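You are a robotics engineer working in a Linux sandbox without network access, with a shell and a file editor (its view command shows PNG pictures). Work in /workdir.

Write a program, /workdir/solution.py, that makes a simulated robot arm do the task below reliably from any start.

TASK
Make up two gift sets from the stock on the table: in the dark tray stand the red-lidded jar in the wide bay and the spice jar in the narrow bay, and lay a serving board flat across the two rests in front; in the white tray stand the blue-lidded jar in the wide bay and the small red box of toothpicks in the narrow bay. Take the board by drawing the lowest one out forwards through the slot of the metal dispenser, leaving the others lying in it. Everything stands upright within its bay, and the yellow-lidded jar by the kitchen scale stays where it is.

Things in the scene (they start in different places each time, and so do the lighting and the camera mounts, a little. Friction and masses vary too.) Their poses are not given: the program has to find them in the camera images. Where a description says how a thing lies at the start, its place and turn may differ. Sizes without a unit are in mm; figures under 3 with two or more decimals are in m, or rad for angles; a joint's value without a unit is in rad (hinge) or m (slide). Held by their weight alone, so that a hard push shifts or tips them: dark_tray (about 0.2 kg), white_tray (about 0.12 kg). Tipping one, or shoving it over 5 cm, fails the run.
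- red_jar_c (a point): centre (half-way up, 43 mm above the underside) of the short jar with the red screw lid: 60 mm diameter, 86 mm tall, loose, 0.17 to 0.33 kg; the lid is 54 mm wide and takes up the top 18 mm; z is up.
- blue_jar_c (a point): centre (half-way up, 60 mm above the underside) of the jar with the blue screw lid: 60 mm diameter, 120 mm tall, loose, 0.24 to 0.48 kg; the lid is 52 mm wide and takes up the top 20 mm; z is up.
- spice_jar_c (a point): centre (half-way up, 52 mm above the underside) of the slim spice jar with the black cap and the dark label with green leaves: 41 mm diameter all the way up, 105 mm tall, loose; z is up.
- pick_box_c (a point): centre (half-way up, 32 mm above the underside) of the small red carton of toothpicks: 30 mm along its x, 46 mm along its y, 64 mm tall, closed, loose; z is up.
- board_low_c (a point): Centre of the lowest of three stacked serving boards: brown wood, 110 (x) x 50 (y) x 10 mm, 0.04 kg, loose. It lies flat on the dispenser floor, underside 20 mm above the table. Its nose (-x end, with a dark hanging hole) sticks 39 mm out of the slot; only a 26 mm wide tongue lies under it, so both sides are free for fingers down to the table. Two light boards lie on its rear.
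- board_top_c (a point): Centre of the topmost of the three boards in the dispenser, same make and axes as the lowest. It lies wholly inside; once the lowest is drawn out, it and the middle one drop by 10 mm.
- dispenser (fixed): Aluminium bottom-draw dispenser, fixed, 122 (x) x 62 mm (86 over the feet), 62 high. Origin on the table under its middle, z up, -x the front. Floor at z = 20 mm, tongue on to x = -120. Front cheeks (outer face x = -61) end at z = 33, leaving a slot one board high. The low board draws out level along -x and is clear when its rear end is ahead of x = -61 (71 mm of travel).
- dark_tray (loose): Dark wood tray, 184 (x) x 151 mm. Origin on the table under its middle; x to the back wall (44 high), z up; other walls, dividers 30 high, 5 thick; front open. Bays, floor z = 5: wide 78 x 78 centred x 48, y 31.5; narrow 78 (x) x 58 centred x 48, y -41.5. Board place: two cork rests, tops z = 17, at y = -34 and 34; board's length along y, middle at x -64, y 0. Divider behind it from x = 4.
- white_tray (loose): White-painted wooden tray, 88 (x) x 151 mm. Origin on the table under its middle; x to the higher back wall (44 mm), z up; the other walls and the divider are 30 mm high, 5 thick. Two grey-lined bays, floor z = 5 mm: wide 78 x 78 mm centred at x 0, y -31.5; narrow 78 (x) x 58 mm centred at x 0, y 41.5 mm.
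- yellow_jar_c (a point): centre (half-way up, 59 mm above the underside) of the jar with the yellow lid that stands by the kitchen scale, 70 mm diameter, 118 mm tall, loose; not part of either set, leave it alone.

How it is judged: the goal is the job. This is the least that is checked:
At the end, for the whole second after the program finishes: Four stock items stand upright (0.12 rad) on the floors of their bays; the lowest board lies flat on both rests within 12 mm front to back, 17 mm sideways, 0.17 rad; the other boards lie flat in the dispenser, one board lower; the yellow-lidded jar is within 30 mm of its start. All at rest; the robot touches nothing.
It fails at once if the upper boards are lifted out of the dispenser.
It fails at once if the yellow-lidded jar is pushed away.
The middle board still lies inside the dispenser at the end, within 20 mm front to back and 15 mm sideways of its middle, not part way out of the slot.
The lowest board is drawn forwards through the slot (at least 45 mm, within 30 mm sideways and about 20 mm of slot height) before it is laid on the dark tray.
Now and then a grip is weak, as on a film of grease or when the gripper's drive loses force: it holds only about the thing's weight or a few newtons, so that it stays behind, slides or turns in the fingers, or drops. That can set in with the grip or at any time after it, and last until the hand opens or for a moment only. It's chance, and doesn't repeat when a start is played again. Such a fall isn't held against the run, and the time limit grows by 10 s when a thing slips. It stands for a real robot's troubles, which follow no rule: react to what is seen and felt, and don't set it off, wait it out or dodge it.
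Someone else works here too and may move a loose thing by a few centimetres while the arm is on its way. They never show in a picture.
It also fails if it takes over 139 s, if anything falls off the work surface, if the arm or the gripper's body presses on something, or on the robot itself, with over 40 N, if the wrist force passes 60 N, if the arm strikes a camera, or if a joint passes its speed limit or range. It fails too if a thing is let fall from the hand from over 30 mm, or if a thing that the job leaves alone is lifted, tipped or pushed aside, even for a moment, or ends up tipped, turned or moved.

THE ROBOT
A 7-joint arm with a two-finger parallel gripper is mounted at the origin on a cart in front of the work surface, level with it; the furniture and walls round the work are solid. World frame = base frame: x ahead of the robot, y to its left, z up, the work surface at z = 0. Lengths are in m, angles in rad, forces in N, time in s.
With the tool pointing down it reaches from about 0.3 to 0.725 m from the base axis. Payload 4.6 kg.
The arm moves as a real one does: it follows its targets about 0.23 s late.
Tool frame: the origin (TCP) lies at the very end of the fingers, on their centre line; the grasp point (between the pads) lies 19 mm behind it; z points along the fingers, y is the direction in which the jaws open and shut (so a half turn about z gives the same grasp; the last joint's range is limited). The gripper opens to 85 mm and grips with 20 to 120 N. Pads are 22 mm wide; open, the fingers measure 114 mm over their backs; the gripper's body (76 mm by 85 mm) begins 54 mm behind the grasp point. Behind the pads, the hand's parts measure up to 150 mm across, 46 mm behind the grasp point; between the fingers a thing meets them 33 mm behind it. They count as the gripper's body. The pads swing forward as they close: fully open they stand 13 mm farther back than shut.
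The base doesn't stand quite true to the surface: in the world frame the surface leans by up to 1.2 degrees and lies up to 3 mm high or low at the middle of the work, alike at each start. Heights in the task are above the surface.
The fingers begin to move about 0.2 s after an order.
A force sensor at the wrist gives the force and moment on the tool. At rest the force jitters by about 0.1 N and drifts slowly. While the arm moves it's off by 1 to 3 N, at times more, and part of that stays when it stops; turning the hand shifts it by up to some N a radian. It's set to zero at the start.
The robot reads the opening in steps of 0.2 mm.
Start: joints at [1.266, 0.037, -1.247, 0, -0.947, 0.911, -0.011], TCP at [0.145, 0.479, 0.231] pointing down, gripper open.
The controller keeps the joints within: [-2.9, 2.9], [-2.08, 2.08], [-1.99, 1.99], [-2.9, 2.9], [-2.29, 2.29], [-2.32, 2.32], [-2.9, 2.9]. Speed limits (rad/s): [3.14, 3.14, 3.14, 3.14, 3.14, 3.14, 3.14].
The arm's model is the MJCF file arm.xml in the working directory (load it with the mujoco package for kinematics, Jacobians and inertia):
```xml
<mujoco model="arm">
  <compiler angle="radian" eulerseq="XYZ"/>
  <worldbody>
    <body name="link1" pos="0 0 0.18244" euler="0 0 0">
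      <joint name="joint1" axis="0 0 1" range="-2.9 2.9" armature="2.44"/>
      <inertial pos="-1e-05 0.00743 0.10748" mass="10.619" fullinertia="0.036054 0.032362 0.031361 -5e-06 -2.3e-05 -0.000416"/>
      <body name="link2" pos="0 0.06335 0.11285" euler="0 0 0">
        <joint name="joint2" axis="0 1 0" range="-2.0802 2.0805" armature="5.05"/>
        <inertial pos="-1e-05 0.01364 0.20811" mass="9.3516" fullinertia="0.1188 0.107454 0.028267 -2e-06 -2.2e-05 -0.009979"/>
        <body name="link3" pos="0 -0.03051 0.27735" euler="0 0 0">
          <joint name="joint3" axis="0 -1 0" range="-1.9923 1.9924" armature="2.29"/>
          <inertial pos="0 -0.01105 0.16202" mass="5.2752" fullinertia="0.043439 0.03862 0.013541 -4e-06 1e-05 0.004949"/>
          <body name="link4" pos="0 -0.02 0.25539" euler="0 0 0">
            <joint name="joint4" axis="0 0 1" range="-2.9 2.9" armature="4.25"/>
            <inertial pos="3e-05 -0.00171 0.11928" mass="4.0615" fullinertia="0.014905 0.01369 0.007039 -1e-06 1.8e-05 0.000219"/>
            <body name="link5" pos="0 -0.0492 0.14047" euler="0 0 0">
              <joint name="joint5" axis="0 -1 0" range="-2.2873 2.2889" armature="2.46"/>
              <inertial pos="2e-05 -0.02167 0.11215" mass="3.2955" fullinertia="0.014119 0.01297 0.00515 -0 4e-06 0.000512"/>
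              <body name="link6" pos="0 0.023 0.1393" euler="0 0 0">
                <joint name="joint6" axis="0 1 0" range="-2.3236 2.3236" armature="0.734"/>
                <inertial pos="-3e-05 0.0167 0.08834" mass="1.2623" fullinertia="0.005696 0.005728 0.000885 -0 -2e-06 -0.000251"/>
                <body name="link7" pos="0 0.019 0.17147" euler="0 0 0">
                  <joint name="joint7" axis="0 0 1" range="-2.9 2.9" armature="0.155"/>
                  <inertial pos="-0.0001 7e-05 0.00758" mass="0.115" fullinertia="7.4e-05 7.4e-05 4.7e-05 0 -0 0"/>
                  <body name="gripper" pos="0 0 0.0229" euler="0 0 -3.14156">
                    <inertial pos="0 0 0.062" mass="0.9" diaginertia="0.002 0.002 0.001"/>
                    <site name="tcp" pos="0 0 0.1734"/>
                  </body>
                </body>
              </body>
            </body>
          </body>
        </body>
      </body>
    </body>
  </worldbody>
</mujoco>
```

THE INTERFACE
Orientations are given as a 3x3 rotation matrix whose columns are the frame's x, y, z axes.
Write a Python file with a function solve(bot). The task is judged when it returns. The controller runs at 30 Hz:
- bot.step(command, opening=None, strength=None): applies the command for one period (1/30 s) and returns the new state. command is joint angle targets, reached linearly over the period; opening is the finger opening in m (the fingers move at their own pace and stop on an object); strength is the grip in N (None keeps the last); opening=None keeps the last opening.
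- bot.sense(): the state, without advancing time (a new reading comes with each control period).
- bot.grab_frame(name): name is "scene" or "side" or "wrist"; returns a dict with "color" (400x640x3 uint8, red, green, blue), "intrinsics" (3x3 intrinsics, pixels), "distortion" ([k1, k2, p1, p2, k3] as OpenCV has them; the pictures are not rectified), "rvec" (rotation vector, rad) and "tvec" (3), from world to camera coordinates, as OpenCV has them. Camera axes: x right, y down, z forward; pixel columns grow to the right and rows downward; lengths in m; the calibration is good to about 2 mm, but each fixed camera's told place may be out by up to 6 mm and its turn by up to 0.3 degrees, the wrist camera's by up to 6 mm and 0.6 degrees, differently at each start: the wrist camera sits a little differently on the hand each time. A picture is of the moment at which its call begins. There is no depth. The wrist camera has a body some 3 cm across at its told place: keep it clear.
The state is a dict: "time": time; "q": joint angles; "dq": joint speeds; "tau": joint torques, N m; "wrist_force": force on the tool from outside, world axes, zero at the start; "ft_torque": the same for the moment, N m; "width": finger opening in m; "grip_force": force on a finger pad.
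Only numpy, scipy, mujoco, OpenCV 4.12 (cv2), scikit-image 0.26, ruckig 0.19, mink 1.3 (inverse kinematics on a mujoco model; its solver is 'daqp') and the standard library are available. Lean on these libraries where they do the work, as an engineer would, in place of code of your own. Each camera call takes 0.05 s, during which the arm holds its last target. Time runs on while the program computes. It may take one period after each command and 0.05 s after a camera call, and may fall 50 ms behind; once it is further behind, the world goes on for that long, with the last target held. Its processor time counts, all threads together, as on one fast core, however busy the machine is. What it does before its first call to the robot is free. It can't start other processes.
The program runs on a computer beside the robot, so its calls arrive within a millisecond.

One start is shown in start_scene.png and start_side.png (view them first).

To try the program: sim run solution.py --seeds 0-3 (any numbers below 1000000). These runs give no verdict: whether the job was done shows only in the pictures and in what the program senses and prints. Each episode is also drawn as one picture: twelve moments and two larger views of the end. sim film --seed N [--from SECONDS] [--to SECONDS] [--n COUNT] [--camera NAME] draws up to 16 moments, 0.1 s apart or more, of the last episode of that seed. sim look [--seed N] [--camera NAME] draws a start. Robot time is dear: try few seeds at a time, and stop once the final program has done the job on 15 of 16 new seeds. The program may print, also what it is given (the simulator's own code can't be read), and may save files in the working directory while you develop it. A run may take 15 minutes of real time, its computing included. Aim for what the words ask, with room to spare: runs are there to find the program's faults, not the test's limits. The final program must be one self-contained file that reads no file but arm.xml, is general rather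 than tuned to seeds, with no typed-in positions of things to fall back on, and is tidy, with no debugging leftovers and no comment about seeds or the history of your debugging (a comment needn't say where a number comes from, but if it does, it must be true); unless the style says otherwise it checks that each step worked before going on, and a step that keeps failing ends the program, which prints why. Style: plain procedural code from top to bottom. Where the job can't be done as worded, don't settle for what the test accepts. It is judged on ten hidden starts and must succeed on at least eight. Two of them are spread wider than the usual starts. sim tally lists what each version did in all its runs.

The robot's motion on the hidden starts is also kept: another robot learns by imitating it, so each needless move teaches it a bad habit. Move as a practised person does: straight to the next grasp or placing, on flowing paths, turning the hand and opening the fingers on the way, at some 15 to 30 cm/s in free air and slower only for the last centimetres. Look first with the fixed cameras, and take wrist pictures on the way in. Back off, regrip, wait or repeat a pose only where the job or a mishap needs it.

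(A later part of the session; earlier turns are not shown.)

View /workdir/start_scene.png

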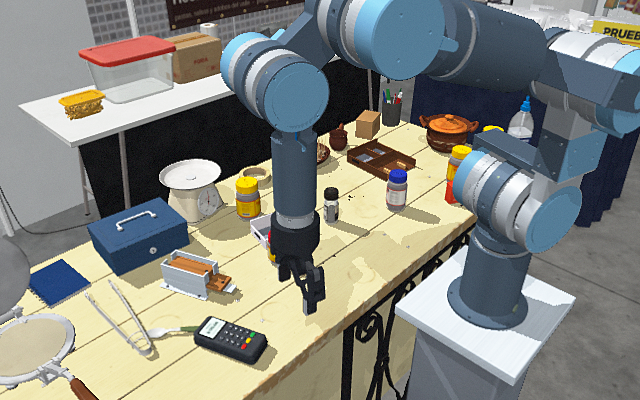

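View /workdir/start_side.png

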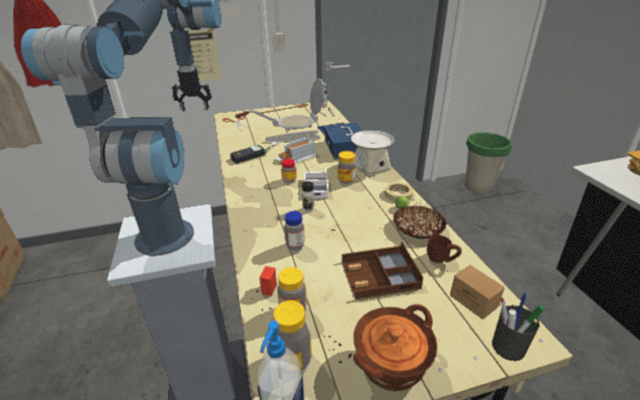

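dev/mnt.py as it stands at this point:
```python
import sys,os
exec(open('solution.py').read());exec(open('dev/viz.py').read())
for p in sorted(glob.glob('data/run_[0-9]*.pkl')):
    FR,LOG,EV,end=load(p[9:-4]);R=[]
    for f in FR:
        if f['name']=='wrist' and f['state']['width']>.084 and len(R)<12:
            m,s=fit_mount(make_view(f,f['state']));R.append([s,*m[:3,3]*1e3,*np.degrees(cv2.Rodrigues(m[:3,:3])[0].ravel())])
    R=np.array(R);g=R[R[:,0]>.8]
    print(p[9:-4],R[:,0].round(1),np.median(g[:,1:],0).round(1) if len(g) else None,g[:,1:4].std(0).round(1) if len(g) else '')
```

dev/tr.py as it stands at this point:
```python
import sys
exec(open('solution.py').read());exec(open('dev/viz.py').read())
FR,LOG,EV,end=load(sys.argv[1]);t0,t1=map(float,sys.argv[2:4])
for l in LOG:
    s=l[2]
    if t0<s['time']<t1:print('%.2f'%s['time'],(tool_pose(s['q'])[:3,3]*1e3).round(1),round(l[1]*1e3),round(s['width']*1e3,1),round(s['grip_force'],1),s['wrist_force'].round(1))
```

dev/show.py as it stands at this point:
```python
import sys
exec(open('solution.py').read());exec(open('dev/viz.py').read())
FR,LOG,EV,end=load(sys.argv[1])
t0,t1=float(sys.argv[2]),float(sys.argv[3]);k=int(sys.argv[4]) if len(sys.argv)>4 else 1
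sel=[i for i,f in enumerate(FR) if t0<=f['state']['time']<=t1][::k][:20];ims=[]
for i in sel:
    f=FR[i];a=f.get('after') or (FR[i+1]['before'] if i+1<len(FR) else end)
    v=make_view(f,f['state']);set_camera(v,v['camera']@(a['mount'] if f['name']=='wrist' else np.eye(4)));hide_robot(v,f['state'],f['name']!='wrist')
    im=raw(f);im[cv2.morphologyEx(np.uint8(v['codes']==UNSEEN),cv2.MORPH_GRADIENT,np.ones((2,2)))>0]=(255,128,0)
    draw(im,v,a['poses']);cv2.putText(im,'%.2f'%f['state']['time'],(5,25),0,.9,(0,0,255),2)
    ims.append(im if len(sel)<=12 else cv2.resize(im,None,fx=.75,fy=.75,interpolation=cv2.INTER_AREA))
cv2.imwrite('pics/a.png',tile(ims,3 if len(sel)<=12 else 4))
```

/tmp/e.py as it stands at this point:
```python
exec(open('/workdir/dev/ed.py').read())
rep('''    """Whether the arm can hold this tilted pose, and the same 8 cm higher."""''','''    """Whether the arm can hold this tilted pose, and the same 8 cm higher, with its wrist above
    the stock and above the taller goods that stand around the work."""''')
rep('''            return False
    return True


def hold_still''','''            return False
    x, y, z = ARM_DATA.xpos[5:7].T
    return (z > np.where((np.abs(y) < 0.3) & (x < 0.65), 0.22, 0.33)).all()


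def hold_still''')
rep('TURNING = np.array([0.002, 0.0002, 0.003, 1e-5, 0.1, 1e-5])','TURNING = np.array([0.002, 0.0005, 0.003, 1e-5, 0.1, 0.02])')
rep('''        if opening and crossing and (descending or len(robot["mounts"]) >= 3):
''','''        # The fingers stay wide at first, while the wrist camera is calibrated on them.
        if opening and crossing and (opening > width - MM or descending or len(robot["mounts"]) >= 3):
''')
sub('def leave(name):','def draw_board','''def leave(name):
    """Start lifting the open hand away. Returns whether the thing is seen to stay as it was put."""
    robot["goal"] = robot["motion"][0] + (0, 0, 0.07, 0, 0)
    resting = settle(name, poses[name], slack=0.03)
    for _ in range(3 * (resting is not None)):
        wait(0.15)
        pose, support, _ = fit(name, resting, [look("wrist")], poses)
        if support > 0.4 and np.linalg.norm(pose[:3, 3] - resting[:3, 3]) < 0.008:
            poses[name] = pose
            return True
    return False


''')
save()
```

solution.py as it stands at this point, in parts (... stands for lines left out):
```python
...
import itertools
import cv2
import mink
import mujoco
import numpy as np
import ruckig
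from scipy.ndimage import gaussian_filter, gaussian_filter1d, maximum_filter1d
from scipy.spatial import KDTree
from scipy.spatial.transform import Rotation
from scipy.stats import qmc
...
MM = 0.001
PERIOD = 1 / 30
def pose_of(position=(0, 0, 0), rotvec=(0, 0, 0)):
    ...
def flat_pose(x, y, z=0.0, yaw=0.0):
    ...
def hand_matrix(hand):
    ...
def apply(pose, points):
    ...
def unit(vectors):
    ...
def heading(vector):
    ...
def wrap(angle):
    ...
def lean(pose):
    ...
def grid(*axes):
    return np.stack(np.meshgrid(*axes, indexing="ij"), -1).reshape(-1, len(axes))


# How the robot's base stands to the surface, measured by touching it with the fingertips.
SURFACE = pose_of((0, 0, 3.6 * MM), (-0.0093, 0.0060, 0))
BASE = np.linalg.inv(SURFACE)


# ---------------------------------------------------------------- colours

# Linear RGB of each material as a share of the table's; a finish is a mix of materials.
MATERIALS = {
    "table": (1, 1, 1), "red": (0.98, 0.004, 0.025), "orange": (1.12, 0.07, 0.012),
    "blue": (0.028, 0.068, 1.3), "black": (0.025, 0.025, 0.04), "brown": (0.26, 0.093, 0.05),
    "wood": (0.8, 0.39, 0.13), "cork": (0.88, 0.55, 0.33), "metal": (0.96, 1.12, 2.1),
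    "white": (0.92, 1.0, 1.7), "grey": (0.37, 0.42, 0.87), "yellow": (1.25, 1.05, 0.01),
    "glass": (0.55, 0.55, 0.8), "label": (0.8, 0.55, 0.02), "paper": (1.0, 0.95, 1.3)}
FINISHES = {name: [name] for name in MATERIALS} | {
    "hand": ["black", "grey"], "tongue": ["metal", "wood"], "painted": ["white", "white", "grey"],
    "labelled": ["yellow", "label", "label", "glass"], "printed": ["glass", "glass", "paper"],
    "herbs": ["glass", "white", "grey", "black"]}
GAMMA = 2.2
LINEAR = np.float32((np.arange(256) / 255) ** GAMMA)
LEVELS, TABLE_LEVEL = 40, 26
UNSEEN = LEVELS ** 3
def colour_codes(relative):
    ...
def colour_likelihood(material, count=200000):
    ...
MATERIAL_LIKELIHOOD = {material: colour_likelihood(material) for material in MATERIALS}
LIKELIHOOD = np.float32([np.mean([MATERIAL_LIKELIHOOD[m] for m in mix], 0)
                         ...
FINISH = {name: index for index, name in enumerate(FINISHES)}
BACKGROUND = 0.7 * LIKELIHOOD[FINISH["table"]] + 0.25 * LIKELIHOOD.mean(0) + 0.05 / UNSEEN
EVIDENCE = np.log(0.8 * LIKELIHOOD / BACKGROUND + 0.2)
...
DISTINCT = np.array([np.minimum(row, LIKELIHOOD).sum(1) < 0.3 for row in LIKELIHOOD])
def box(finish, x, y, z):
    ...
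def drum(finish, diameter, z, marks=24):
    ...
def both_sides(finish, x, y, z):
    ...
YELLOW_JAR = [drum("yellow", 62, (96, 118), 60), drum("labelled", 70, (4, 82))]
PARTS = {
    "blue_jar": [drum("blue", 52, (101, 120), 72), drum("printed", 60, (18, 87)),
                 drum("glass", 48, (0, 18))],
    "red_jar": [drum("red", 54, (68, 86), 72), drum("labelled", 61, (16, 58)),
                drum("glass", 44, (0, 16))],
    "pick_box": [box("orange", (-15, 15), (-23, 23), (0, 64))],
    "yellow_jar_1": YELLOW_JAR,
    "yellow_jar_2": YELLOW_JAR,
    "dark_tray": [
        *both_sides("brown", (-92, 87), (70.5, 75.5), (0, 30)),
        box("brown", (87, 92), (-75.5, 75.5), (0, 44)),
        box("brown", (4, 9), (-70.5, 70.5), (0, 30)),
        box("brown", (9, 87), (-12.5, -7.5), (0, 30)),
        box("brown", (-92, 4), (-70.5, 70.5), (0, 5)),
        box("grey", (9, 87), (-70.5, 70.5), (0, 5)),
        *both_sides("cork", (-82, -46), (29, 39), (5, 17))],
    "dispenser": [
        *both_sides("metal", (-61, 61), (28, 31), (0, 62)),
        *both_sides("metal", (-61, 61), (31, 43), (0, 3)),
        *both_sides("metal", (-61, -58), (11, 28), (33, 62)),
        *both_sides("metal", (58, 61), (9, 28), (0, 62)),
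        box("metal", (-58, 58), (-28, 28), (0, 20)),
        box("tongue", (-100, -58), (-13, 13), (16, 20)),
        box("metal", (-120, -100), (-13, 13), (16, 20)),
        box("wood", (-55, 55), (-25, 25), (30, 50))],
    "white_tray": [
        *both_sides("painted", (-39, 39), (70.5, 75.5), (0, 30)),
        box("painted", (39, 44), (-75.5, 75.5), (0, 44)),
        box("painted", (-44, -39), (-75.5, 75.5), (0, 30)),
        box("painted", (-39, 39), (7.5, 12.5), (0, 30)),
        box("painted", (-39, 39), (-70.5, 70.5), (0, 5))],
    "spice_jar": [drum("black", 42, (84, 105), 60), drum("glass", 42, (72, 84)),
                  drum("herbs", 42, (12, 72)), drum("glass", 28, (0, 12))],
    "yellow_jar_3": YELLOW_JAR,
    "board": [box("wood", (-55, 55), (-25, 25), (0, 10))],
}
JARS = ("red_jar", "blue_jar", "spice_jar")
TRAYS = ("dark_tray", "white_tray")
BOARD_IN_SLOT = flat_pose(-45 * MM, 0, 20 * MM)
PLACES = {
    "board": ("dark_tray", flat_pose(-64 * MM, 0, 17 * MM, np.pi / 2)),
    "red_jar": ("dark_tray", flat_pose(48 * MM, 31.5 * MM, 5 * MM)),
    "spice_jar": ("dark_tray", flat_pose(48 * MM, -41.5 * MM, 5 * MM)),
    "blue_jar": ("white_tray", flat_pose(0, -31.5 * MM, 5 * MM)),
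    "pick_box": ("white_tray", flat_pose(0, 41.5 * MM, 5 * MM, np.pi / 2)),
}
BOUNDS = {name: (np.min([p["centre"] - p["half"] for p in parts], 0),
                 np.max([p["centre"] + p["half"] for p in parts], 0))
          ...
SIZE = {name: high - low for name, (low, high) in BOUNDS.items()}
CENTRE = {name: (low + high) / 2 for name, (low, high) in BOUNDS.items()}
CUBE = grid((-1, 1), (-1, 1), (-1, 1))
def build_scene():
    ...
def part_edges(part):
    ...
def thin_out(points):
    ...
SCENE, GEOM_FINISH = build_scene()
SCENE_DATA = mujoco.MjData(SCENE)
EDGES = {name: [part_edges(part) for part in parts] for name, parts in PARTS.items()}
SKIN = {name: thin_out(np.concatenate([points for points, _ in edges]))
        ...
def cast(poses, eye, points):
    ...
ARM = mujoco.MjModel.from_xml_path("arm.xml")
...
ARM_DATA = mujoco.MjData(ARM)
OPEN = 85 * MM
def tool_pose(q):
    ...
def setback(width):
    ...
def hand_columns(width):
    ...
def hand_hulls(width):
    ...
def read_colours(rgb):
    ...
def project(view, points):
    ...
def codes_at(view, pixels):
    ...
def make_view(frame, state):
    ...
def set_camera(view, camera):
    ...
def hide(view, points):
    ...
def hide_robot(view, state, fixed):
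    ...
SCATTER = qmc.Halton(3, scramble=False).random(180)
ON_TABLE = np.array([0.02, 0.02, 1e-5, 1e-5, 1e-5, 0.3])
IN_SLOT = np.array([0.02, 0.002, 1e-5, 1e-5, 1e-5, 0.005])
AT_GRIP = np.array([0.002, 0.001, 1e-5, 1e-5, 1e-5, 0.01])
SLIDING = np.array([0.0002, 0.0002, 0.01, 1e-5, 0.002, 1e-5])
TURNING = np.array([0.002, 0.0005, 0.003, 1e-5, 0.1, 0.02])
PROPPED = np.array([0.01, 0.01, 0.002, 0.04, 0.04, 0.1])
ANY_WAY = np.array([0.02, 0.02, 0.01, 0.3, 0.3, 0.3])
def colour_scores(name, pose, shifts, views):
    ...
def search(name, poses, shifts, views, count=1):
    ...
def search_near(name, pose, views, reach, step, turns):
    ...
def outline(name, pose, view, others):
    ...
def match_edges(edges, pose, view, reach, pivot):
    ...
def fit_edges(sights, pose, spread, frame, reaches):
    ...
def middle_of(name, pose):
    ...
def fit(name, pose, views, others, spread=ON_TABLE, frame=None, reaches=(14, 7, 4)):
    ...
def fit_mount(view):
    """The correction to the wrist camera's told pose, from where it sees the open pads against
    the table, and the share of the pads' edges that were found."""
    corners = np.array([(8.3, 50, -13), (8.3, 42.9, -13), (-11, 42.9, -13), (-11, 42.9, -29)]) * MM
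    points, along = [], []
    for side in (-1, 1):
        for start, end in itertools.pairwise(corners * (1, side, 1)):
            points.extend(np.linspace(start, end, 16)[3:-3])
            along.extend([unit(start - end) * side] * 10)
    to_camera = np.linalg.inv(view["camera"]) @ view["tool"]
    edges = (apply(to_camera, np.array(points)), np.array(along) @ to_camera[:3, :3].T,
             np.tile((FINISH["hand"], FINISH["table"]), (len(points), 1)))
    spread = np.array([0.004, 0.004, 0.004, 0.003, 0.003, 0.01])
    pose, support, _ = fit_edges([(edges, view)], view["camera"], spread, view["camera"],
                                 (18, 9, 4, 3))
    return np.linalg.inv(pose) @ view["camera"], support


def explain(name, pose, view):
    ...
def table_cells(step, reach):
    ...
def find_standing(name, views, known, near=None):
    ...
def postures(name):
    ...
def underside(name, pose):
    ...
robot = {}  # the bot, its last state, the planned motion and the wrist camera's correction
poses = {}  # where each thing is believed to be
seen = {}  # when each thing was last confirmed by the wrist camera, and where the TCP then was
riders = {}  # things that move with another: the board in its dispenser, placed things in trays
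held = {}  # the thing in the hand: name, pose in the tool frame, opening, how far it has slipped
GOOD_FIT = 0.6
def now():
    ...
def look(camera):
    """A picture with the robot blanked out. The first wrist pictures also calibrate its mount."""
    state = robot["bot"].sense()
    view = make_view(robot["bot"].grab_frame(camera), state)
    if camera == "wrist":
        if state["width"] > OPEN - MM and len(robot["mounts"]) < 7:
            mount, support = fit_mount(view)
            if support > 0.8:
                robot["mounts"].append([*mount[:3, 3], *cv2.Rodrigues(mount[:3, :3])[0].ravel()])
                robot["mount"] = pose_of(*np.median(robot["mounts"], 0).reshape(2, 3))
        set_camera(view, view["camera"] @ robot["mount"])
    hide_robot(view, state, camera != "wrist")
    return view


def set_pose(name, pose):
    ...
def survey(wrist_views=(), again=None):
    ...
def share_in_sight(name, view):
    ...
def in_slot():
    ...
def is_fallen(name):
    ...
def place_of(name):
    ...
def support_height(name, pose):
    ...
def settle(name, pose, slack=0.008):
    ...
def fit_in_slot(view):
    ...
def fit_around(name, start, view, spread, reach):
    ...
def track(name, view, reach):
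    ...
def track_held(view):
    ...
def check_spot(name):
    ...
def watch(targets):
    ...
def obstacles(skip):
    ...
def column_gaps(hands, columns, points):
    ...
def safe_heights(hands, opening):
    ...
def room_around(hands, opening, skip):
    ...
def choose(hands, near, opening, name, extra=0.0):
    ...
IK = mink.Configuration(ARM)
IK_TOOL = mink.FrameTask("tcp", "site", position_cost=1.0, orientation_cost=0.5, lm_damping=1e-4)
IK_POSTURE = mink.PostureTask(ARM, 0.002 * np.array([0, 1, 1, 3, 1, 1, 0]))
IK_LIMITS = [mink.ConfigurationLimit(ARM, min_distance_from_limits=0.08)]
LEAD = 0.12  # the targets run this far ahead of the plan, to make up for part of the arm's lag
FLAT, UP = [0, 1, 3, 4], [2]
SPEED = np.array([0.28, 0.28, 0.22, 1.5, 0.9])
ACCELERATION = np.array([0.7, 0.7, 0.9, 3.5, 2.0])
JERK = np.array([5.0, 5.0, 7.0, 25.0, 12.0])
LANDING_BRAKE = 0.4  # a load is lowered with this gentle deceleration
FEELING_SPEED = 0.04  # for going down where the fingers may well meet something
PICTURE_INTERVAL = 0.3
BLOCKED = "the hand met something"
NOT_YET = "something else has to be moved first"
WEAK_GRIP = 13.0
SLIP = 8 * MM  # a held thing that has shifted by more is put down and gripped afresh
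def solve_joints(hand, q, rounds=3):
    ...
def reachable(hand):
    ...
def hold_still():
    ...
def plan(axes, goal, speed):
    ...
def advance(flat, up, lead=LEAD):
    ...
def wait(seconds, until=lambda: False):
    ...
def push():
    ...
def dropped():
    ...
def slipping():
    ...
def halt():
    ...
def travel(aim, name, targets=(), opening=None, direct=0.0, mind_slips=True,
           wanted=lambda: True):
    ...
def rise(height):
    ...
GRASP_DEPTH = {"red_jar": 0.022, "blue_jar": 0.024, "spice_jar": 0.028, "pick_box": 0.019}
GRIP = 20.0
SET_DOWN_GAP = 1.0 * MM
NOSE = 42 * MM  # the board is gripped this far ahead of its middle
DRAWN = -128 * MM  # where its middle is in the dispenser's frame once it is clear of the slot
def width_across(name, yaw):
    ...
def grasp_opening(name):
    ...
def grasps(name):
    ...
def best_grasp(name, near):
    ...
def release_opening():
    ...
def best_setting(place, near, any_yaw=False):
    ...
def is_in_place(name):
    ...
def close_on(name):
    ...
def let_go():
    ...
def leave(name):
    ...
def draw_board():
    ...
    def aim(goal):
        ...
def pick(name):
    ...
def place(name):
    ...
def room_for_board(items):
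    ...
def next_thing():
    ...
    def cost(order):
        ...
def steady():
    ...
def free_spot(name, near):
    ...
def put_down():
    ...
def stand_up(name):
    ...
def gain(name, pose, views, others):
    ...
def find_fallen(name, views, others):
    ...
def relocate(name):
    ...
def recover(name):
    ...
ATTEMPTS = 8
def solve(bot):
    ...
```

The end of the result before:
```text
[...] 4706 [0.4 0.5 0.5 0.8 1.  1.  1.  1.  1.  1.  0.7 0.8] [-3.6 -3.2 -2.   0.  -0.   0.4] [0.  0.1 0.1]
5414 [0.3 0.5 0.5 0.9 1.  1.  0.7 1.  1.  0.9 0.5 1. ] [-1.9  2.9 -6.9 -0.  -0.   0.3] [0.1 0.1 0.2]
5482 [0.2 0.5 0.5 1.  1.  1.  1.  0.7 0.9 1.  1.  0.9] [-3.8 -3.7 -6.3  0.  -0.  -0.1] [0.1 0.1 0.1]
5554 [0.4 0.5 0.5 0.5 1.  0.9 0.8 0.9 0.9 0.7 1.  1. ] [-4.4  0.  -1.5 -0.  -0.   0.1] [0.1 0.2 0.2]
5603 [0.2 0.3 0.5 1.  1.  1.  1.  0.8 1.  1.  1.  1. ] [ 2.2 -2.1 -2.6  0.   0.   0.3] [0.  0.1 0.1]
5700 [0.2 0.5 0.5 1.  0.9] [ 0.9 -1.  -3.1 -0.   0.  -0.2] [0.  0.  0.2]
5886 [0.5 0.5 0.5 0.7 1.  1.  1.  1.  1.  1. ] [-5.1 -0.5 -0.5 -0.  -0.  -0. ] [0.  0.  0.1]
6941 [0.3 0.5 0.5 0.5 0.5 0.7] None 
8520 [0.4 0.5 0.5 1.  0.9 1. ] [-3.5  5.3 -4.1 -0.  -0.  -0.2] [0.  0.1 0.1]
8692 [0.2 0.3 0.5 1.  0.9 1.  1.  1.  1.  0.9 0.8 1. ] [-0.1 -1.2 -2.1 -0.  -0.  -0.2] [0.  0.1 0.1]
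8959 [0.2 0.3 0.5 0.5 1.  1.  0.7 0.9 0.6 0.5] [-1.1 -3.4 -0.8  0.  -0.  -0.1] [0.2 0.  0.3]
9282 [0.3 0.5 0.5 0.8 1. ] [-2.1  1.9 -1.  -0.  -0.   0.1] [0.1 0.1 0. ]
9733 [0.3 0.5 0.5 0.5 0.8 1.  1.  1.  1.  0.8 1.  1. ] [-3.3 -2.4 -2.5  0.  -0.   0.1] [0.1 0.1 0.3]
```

```bash
cd /workdir && cat > dev/mv.py <<'E'
import sys,os
exec(open('solution.py').read());exec(open('dev/viz.py').read())
_fe=fit_edges
def fit_edges(s,*a):
    global E
    r=_fe(s,*a);E=(s[0][0],r[0]);return r
ims=[]
for spec in sys.argv[1:]:
    key,k=spec.split(':');FR,LOG,EV,end=load(key);f=[f for f in FR if f['name']=='wrist'][int(k)];v=make_view(f,f['state']);m,s=fit_mount(v);e,p=E
    im=cv2.resize((255*(raw(f)/255.)**.7).astype('u1')[220:360,130:490],None,fx=2.5,fy=2.5);uv=project(v,apply(p,e[0]))
    for i in range(len(uv)):
        of,st,_=match_edges(tuple(x[i:i+1] for x in e),p,v,3,p[:3,3])
        if len(of):cv2.circle(im,tuple(np.int32((uv[i]-(130,220)+.5)*2.5).tolist()),2,(0,255,0) if st[0]>.35 and abs(of[0])<2 else (0,0,255) if st[0]<=.35 else (255,0,255),-1)
    cv2.putText(im,'%s %.2f'%(spec,s),(5,25),0,.8,(255,0,0),2);ims.append(im)
cv2.imwrite('pics/a.png',tile(ims,2))
E
python dev/mv.py 6941:0 6941:1 6941:2 6941:3 6941:4 6941:5 1211:3 8959:3
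```

View /workdir/pics/a.png

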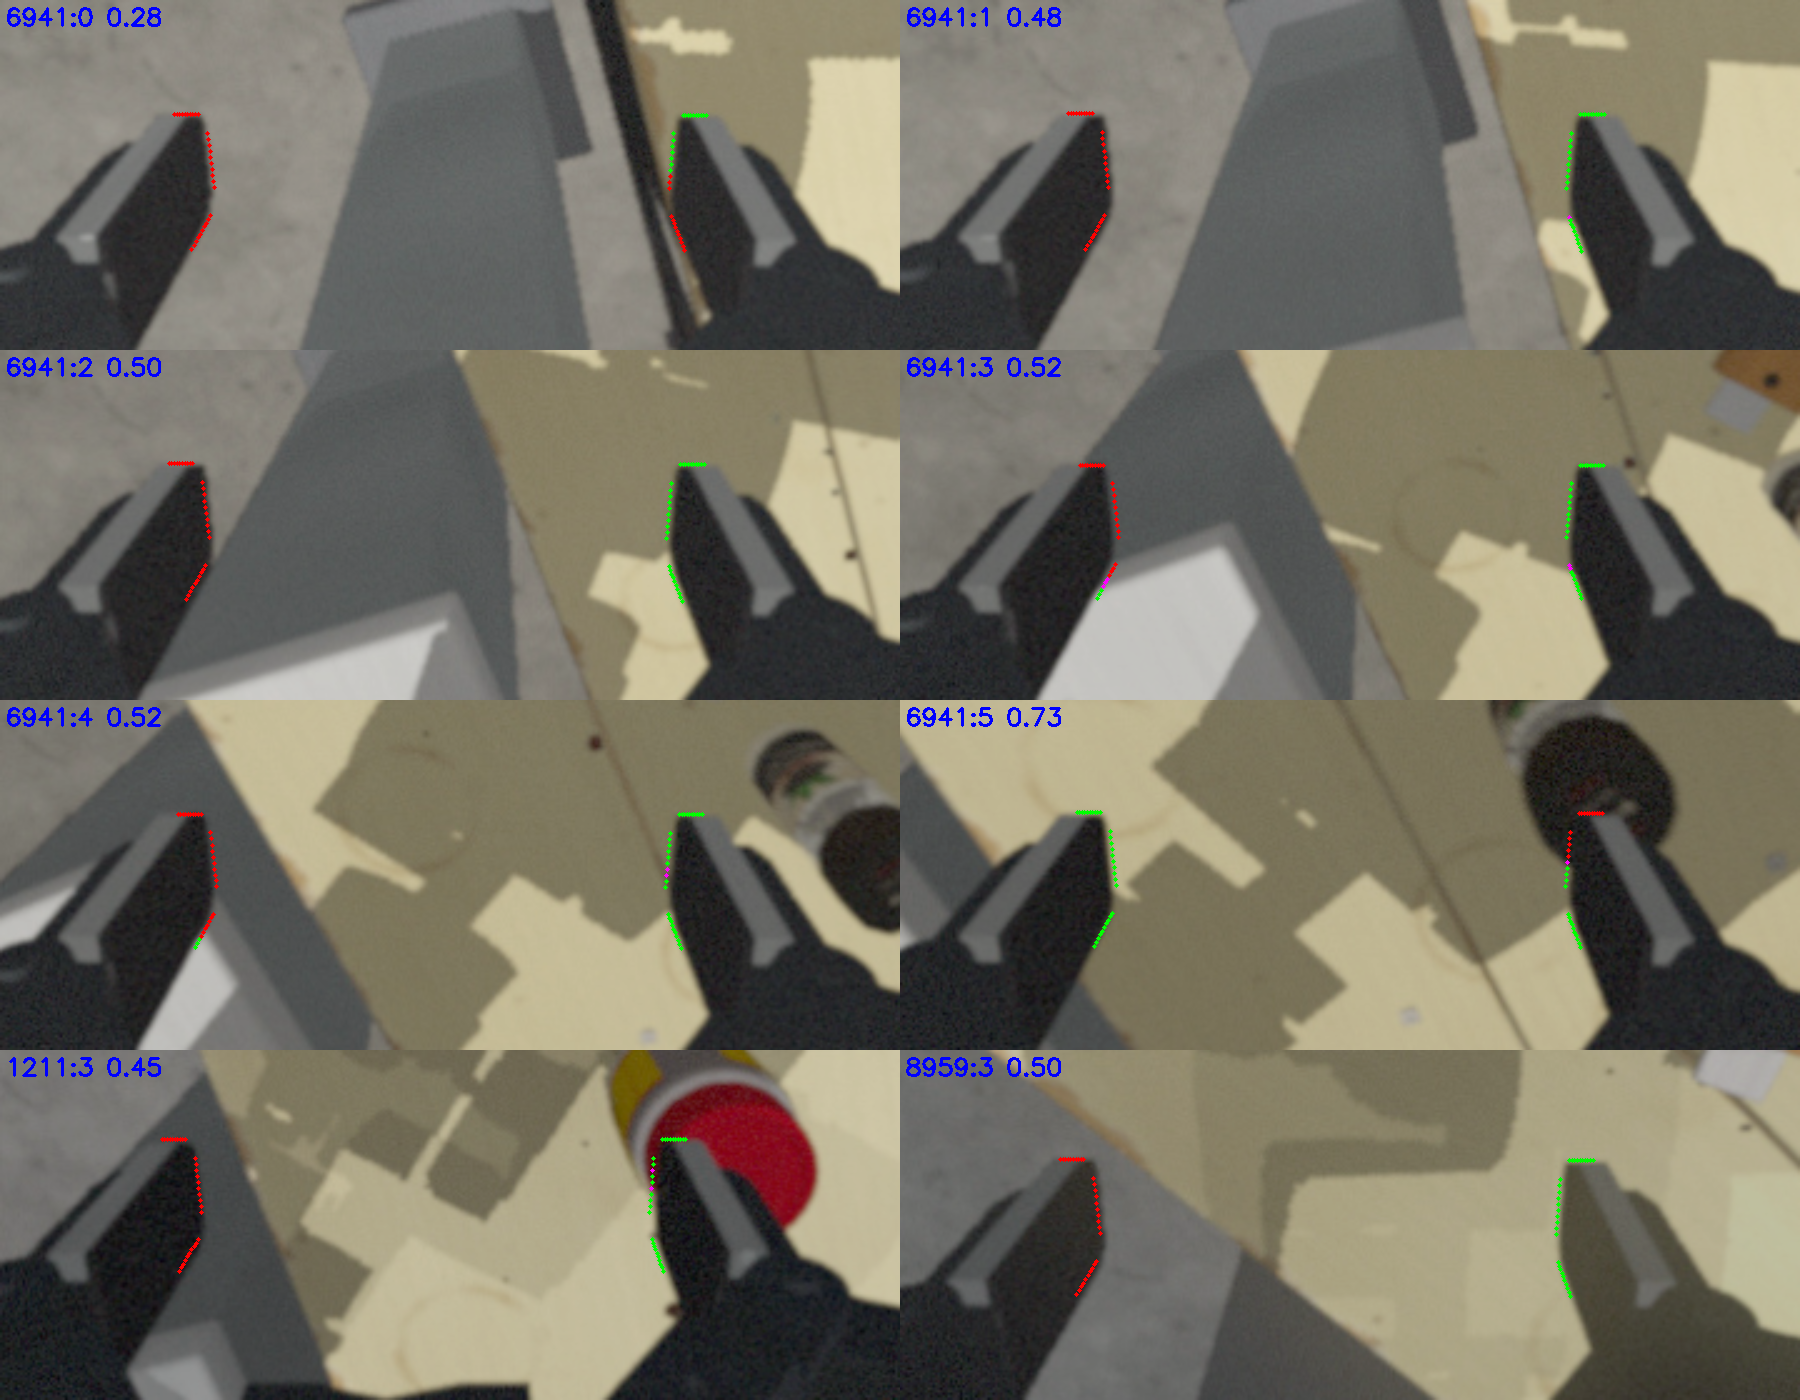

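```bash
cd /workdir && cat > /tmp/e.py <<'E'
exec(open('/workdir/dev/ed.py').read())
rep('"hand": ["black", "grey"]','"backdrop": ["table", "table", "grey", "white", "glass"]')
rep('(FINISH["hand"], FINISH["table"])','(FINISH["black"], FINISH["backdrop"])')
rep('(8.3, 50, -13)','(8.3, 47.5, -13)')
rep('''from where it sees the open pads against
    the table, and''','''from where it sees the dark open pads,
    and''')
save()
E
python /tmp/e.py; python dev/mnt.py
```

```text
0191 [0.6 1.  1.  0.8 0.9 1. ] [-1.5  1.3  1.5 -0.  -0.   0.1] [0.  0.  0.1]
1211 [0.7 1.  0.8 0.4 0.9] [-0.2 -0.  -1.5 -0.  -0.   0.2] [0.  0.1 0.6]
1308 [0.6 1.  1.  1.  1.  1.  0.9 1.  0.9 1.  1.  1. ] [-2.9 -3.7 -4.9  0.  -0.  -0.2] [0.1 0.2 0.2]
1693 [0.5 1.  1.  1.  0.9] [-2.2  0.  -0.4 -0.  -0.   0.2] [0.1 0.  0.6]
1755 [0.8 1.  1.  0.9 0.9 1.  1.  1.  0.6 1. ] [ 3.4  0.3  1.1 -0.   0.   0.1] [0.1 0.1 0.5]
2181 [0.8 1.  1.  0.8 1.  1.  1.  1.  1.  1. ] [ 1.9 -2.2 -6.4 -0.   0.   0.2] [0.3 0.1 0.7]
2271 [0.6 1.  1.  1.  1.  0.8 1.  1.  0.9 1.  1. ] [-3.7 -0.9  1.2  0.  -0.   0.3] [0.1 0.1 0.3]
2804 [0.5 1.  1.  1.  1.  1.  1.  1.  1.  1.  1.  0.9] [-2.1  0.1 -0.3 -0.  -0.   0.2] [0.  0.  0.1]
3691 [0.6 1.  1.  0.8 1.  0.9 0.8 0.9 0.8 1.  0.8 1. ] [-1.2  2.8  1.6 -0.  -0.  -0.2] [0.3 0.3 0.6]
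4706 [0.6 1.  1.  1.  1.  1.  1.  1.  1.  1.  0.6 1. ] [-3.7 -3.2 -2.   0.  -0.   0.3] [0.1 0.1 0.2]
5414 [0.6 1.  1.  0.8 1.  1.  0.9 1.  1.  1.  0.8 1. ] [-1.9  2.9 -6.9 -0.  -0.   0.3] [0.1 0.1 0.4]
5482 [0.6 1.  1.  1.  1.  1.  1.  0.9 1.  1.  1.  0.9] [-3.9 -3.7 -6.3  0.  -0.  -0.1] [0.1 0.1 0.2]
5554 [0.6 1.  1.  1.  1.  0.9 0.8 1.  0.9 0.8 1.  1. ] [-4.4 -0.  -1.5 -0.  -0.   0.1] [0.4 0.2 0.9]
5603 [0.8 1.  1.  1.  1.  1.  1.  0.8 1.  1.  1.  1. ] [ 2.2 -2.1 -2.5  0.   0.   0.2] [0.  0.  0.1]
5700 [0.8 1.  1.  1.  1. ] [ 0.9 -1.  -2.9 -0.   0.  -0.2] [0.1 0.1 0.1]
5886 [0.6 1.  1.  0.7 1.  1.  1.  1.  1.  1. ] [-5.1 -0.5 -0.5 -0.  -0.  -0. ] [0.  0.  0.1]
6941 [0.6 1.  1.  0.9 1.  0.7] [-2.9 -4.1 -0.1  0.  -0.  -0. ] [0.  0.  0.1]
8520 [0.5 1.  1.  1.  0.9 1. ] [-3.6  5.3 -4.  -0.  -0.  -0.2] [0.  0.1 0.1]
8692 [0.7 1.  1.  1.  0.9 1.  1.  1.  1.  1.  0.8 1. ] [-0.1 -1.2 -2.1 -0.  -0.  -0.2] [0.1 0.1 0.1]
8959 [0.7 1.  1.  1.  0.9 0.9 0.6 0.9 1.  0.6] [-1.1 -3.5 -0.6  0.  -0.  -0. ] [0.1 0.1 0.3]
9282 [0.6 1.  1.  1.  1. ] [-2.2  1.8 -1.  -0.  -0.   0.1] [0.  0.  0.1]
9733 [0.5 1.  1.  1.  1.  1.  1.  1.  1.  1.  1.  1. ] [-3.3 -2.4 -2.5  0.  -0.   0.1] [0.1 0.1 0.2]
```

```bash
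cd /workdir && sed -i 's/            if support > 0.8:\n                robot\["mounts"\]/X/' solution.py && python - <<'E'
exec(open('/workdir/dev/ed.py').read())
rep('''            if support > 0.8:
                robot["mounts"]''','''            if support > 0.88:
                robot["mounts"]''');save()
E
sim run dev/sab.py --seeds 12;  cp data/run_0191.pkl data/run_sabF.pkl;  sim run dev/rec.py --seeds 22-25
```

```text
seed 12: stopped at 139.01 s: out of time (139.01 s, 1.09 s of it while the program computed)
  peaks (forces smoothed over 0.04 s; joint_speed as a share of its limit): {'wrist_N': 17.74, 'joint_speed': 0.53}
  printed:
    toppled spice_jar [ 0.559 -0.231] 8.3
    8.3 s, spice_jar: sabotage
    key 0191
seed 12 drawn, picture: /workdir/pics/film_67_12.png
1 run
seed 22: ran (28.27 s, 0.49 s of it while the program computed)
  peaks (forces smoothed over 0.04 s; joint_speed as a share of its limit): {'wrist_N': 20.57, 'joint_speed': 0.59}
  printed:
    Both gift sets are made up after 26.9 s.
    key 4146
seed 23: ran (27.94 s, 0.56 s of it while the program computed)
  peaks (forces smoothed over 0.04 s; joint_speed as a share of its limit): {'wrist_N': 17.95, 'joint_speed': 0.53}; upsets: ['red_jar was moved 27 mm at 5.2 s']
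  printed:
    Both gift sets are made up after 26.6 s.
    key 9884
seed 24: ran (16.66 s, 0.56 s of it while the program computed)
  peaks (forces smoothed over 0.04 s; joint_speed as a share of its limit): {'wrist_N': 11.5, 'joint_speed': 0.18}
  printed:
    3.4 s, board: the grip is failing
    6.1 s, board: the grip is failing
    8.0 s, board: the wrist camera does not find the dispenser and the board
    9.4 s, board: the wrist camera does not find the dispenser and the board
    10.7 s, board: the wrist camera does not find the dispenser and the board
    12.1 s, board: the wrist camera does not find the dispenser and the board
    13.4 s, board: the wrist camera does not find the dispenser and the board
    14.8 s, board: the wrist camera does not find the dispenser and the board
    Stopping: 8 attempts at the board have failed.
    key 2531
seed 25: ran (26.54 s, 0.64 s of it while the program computed)
  peaks (forces smoothed over 0.04 s; joint_speed as a share of its limit): {'wrist_N': 16.38, 'joint_speed': 0.51}
  printed:
    Both gift sets are made up after 25.2 s.
    key 0217
seed 22 drawn, picture: /workdir/pics/film_71_22.png
seed 23 drawn, picture: /workdir/pics/film_71_23.png
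seed 24 drawn, picture: /workdir/pics/film_71_24.png
seed 25 drawn, picture: /workdir/pics/film_71_25.png
4 run
```

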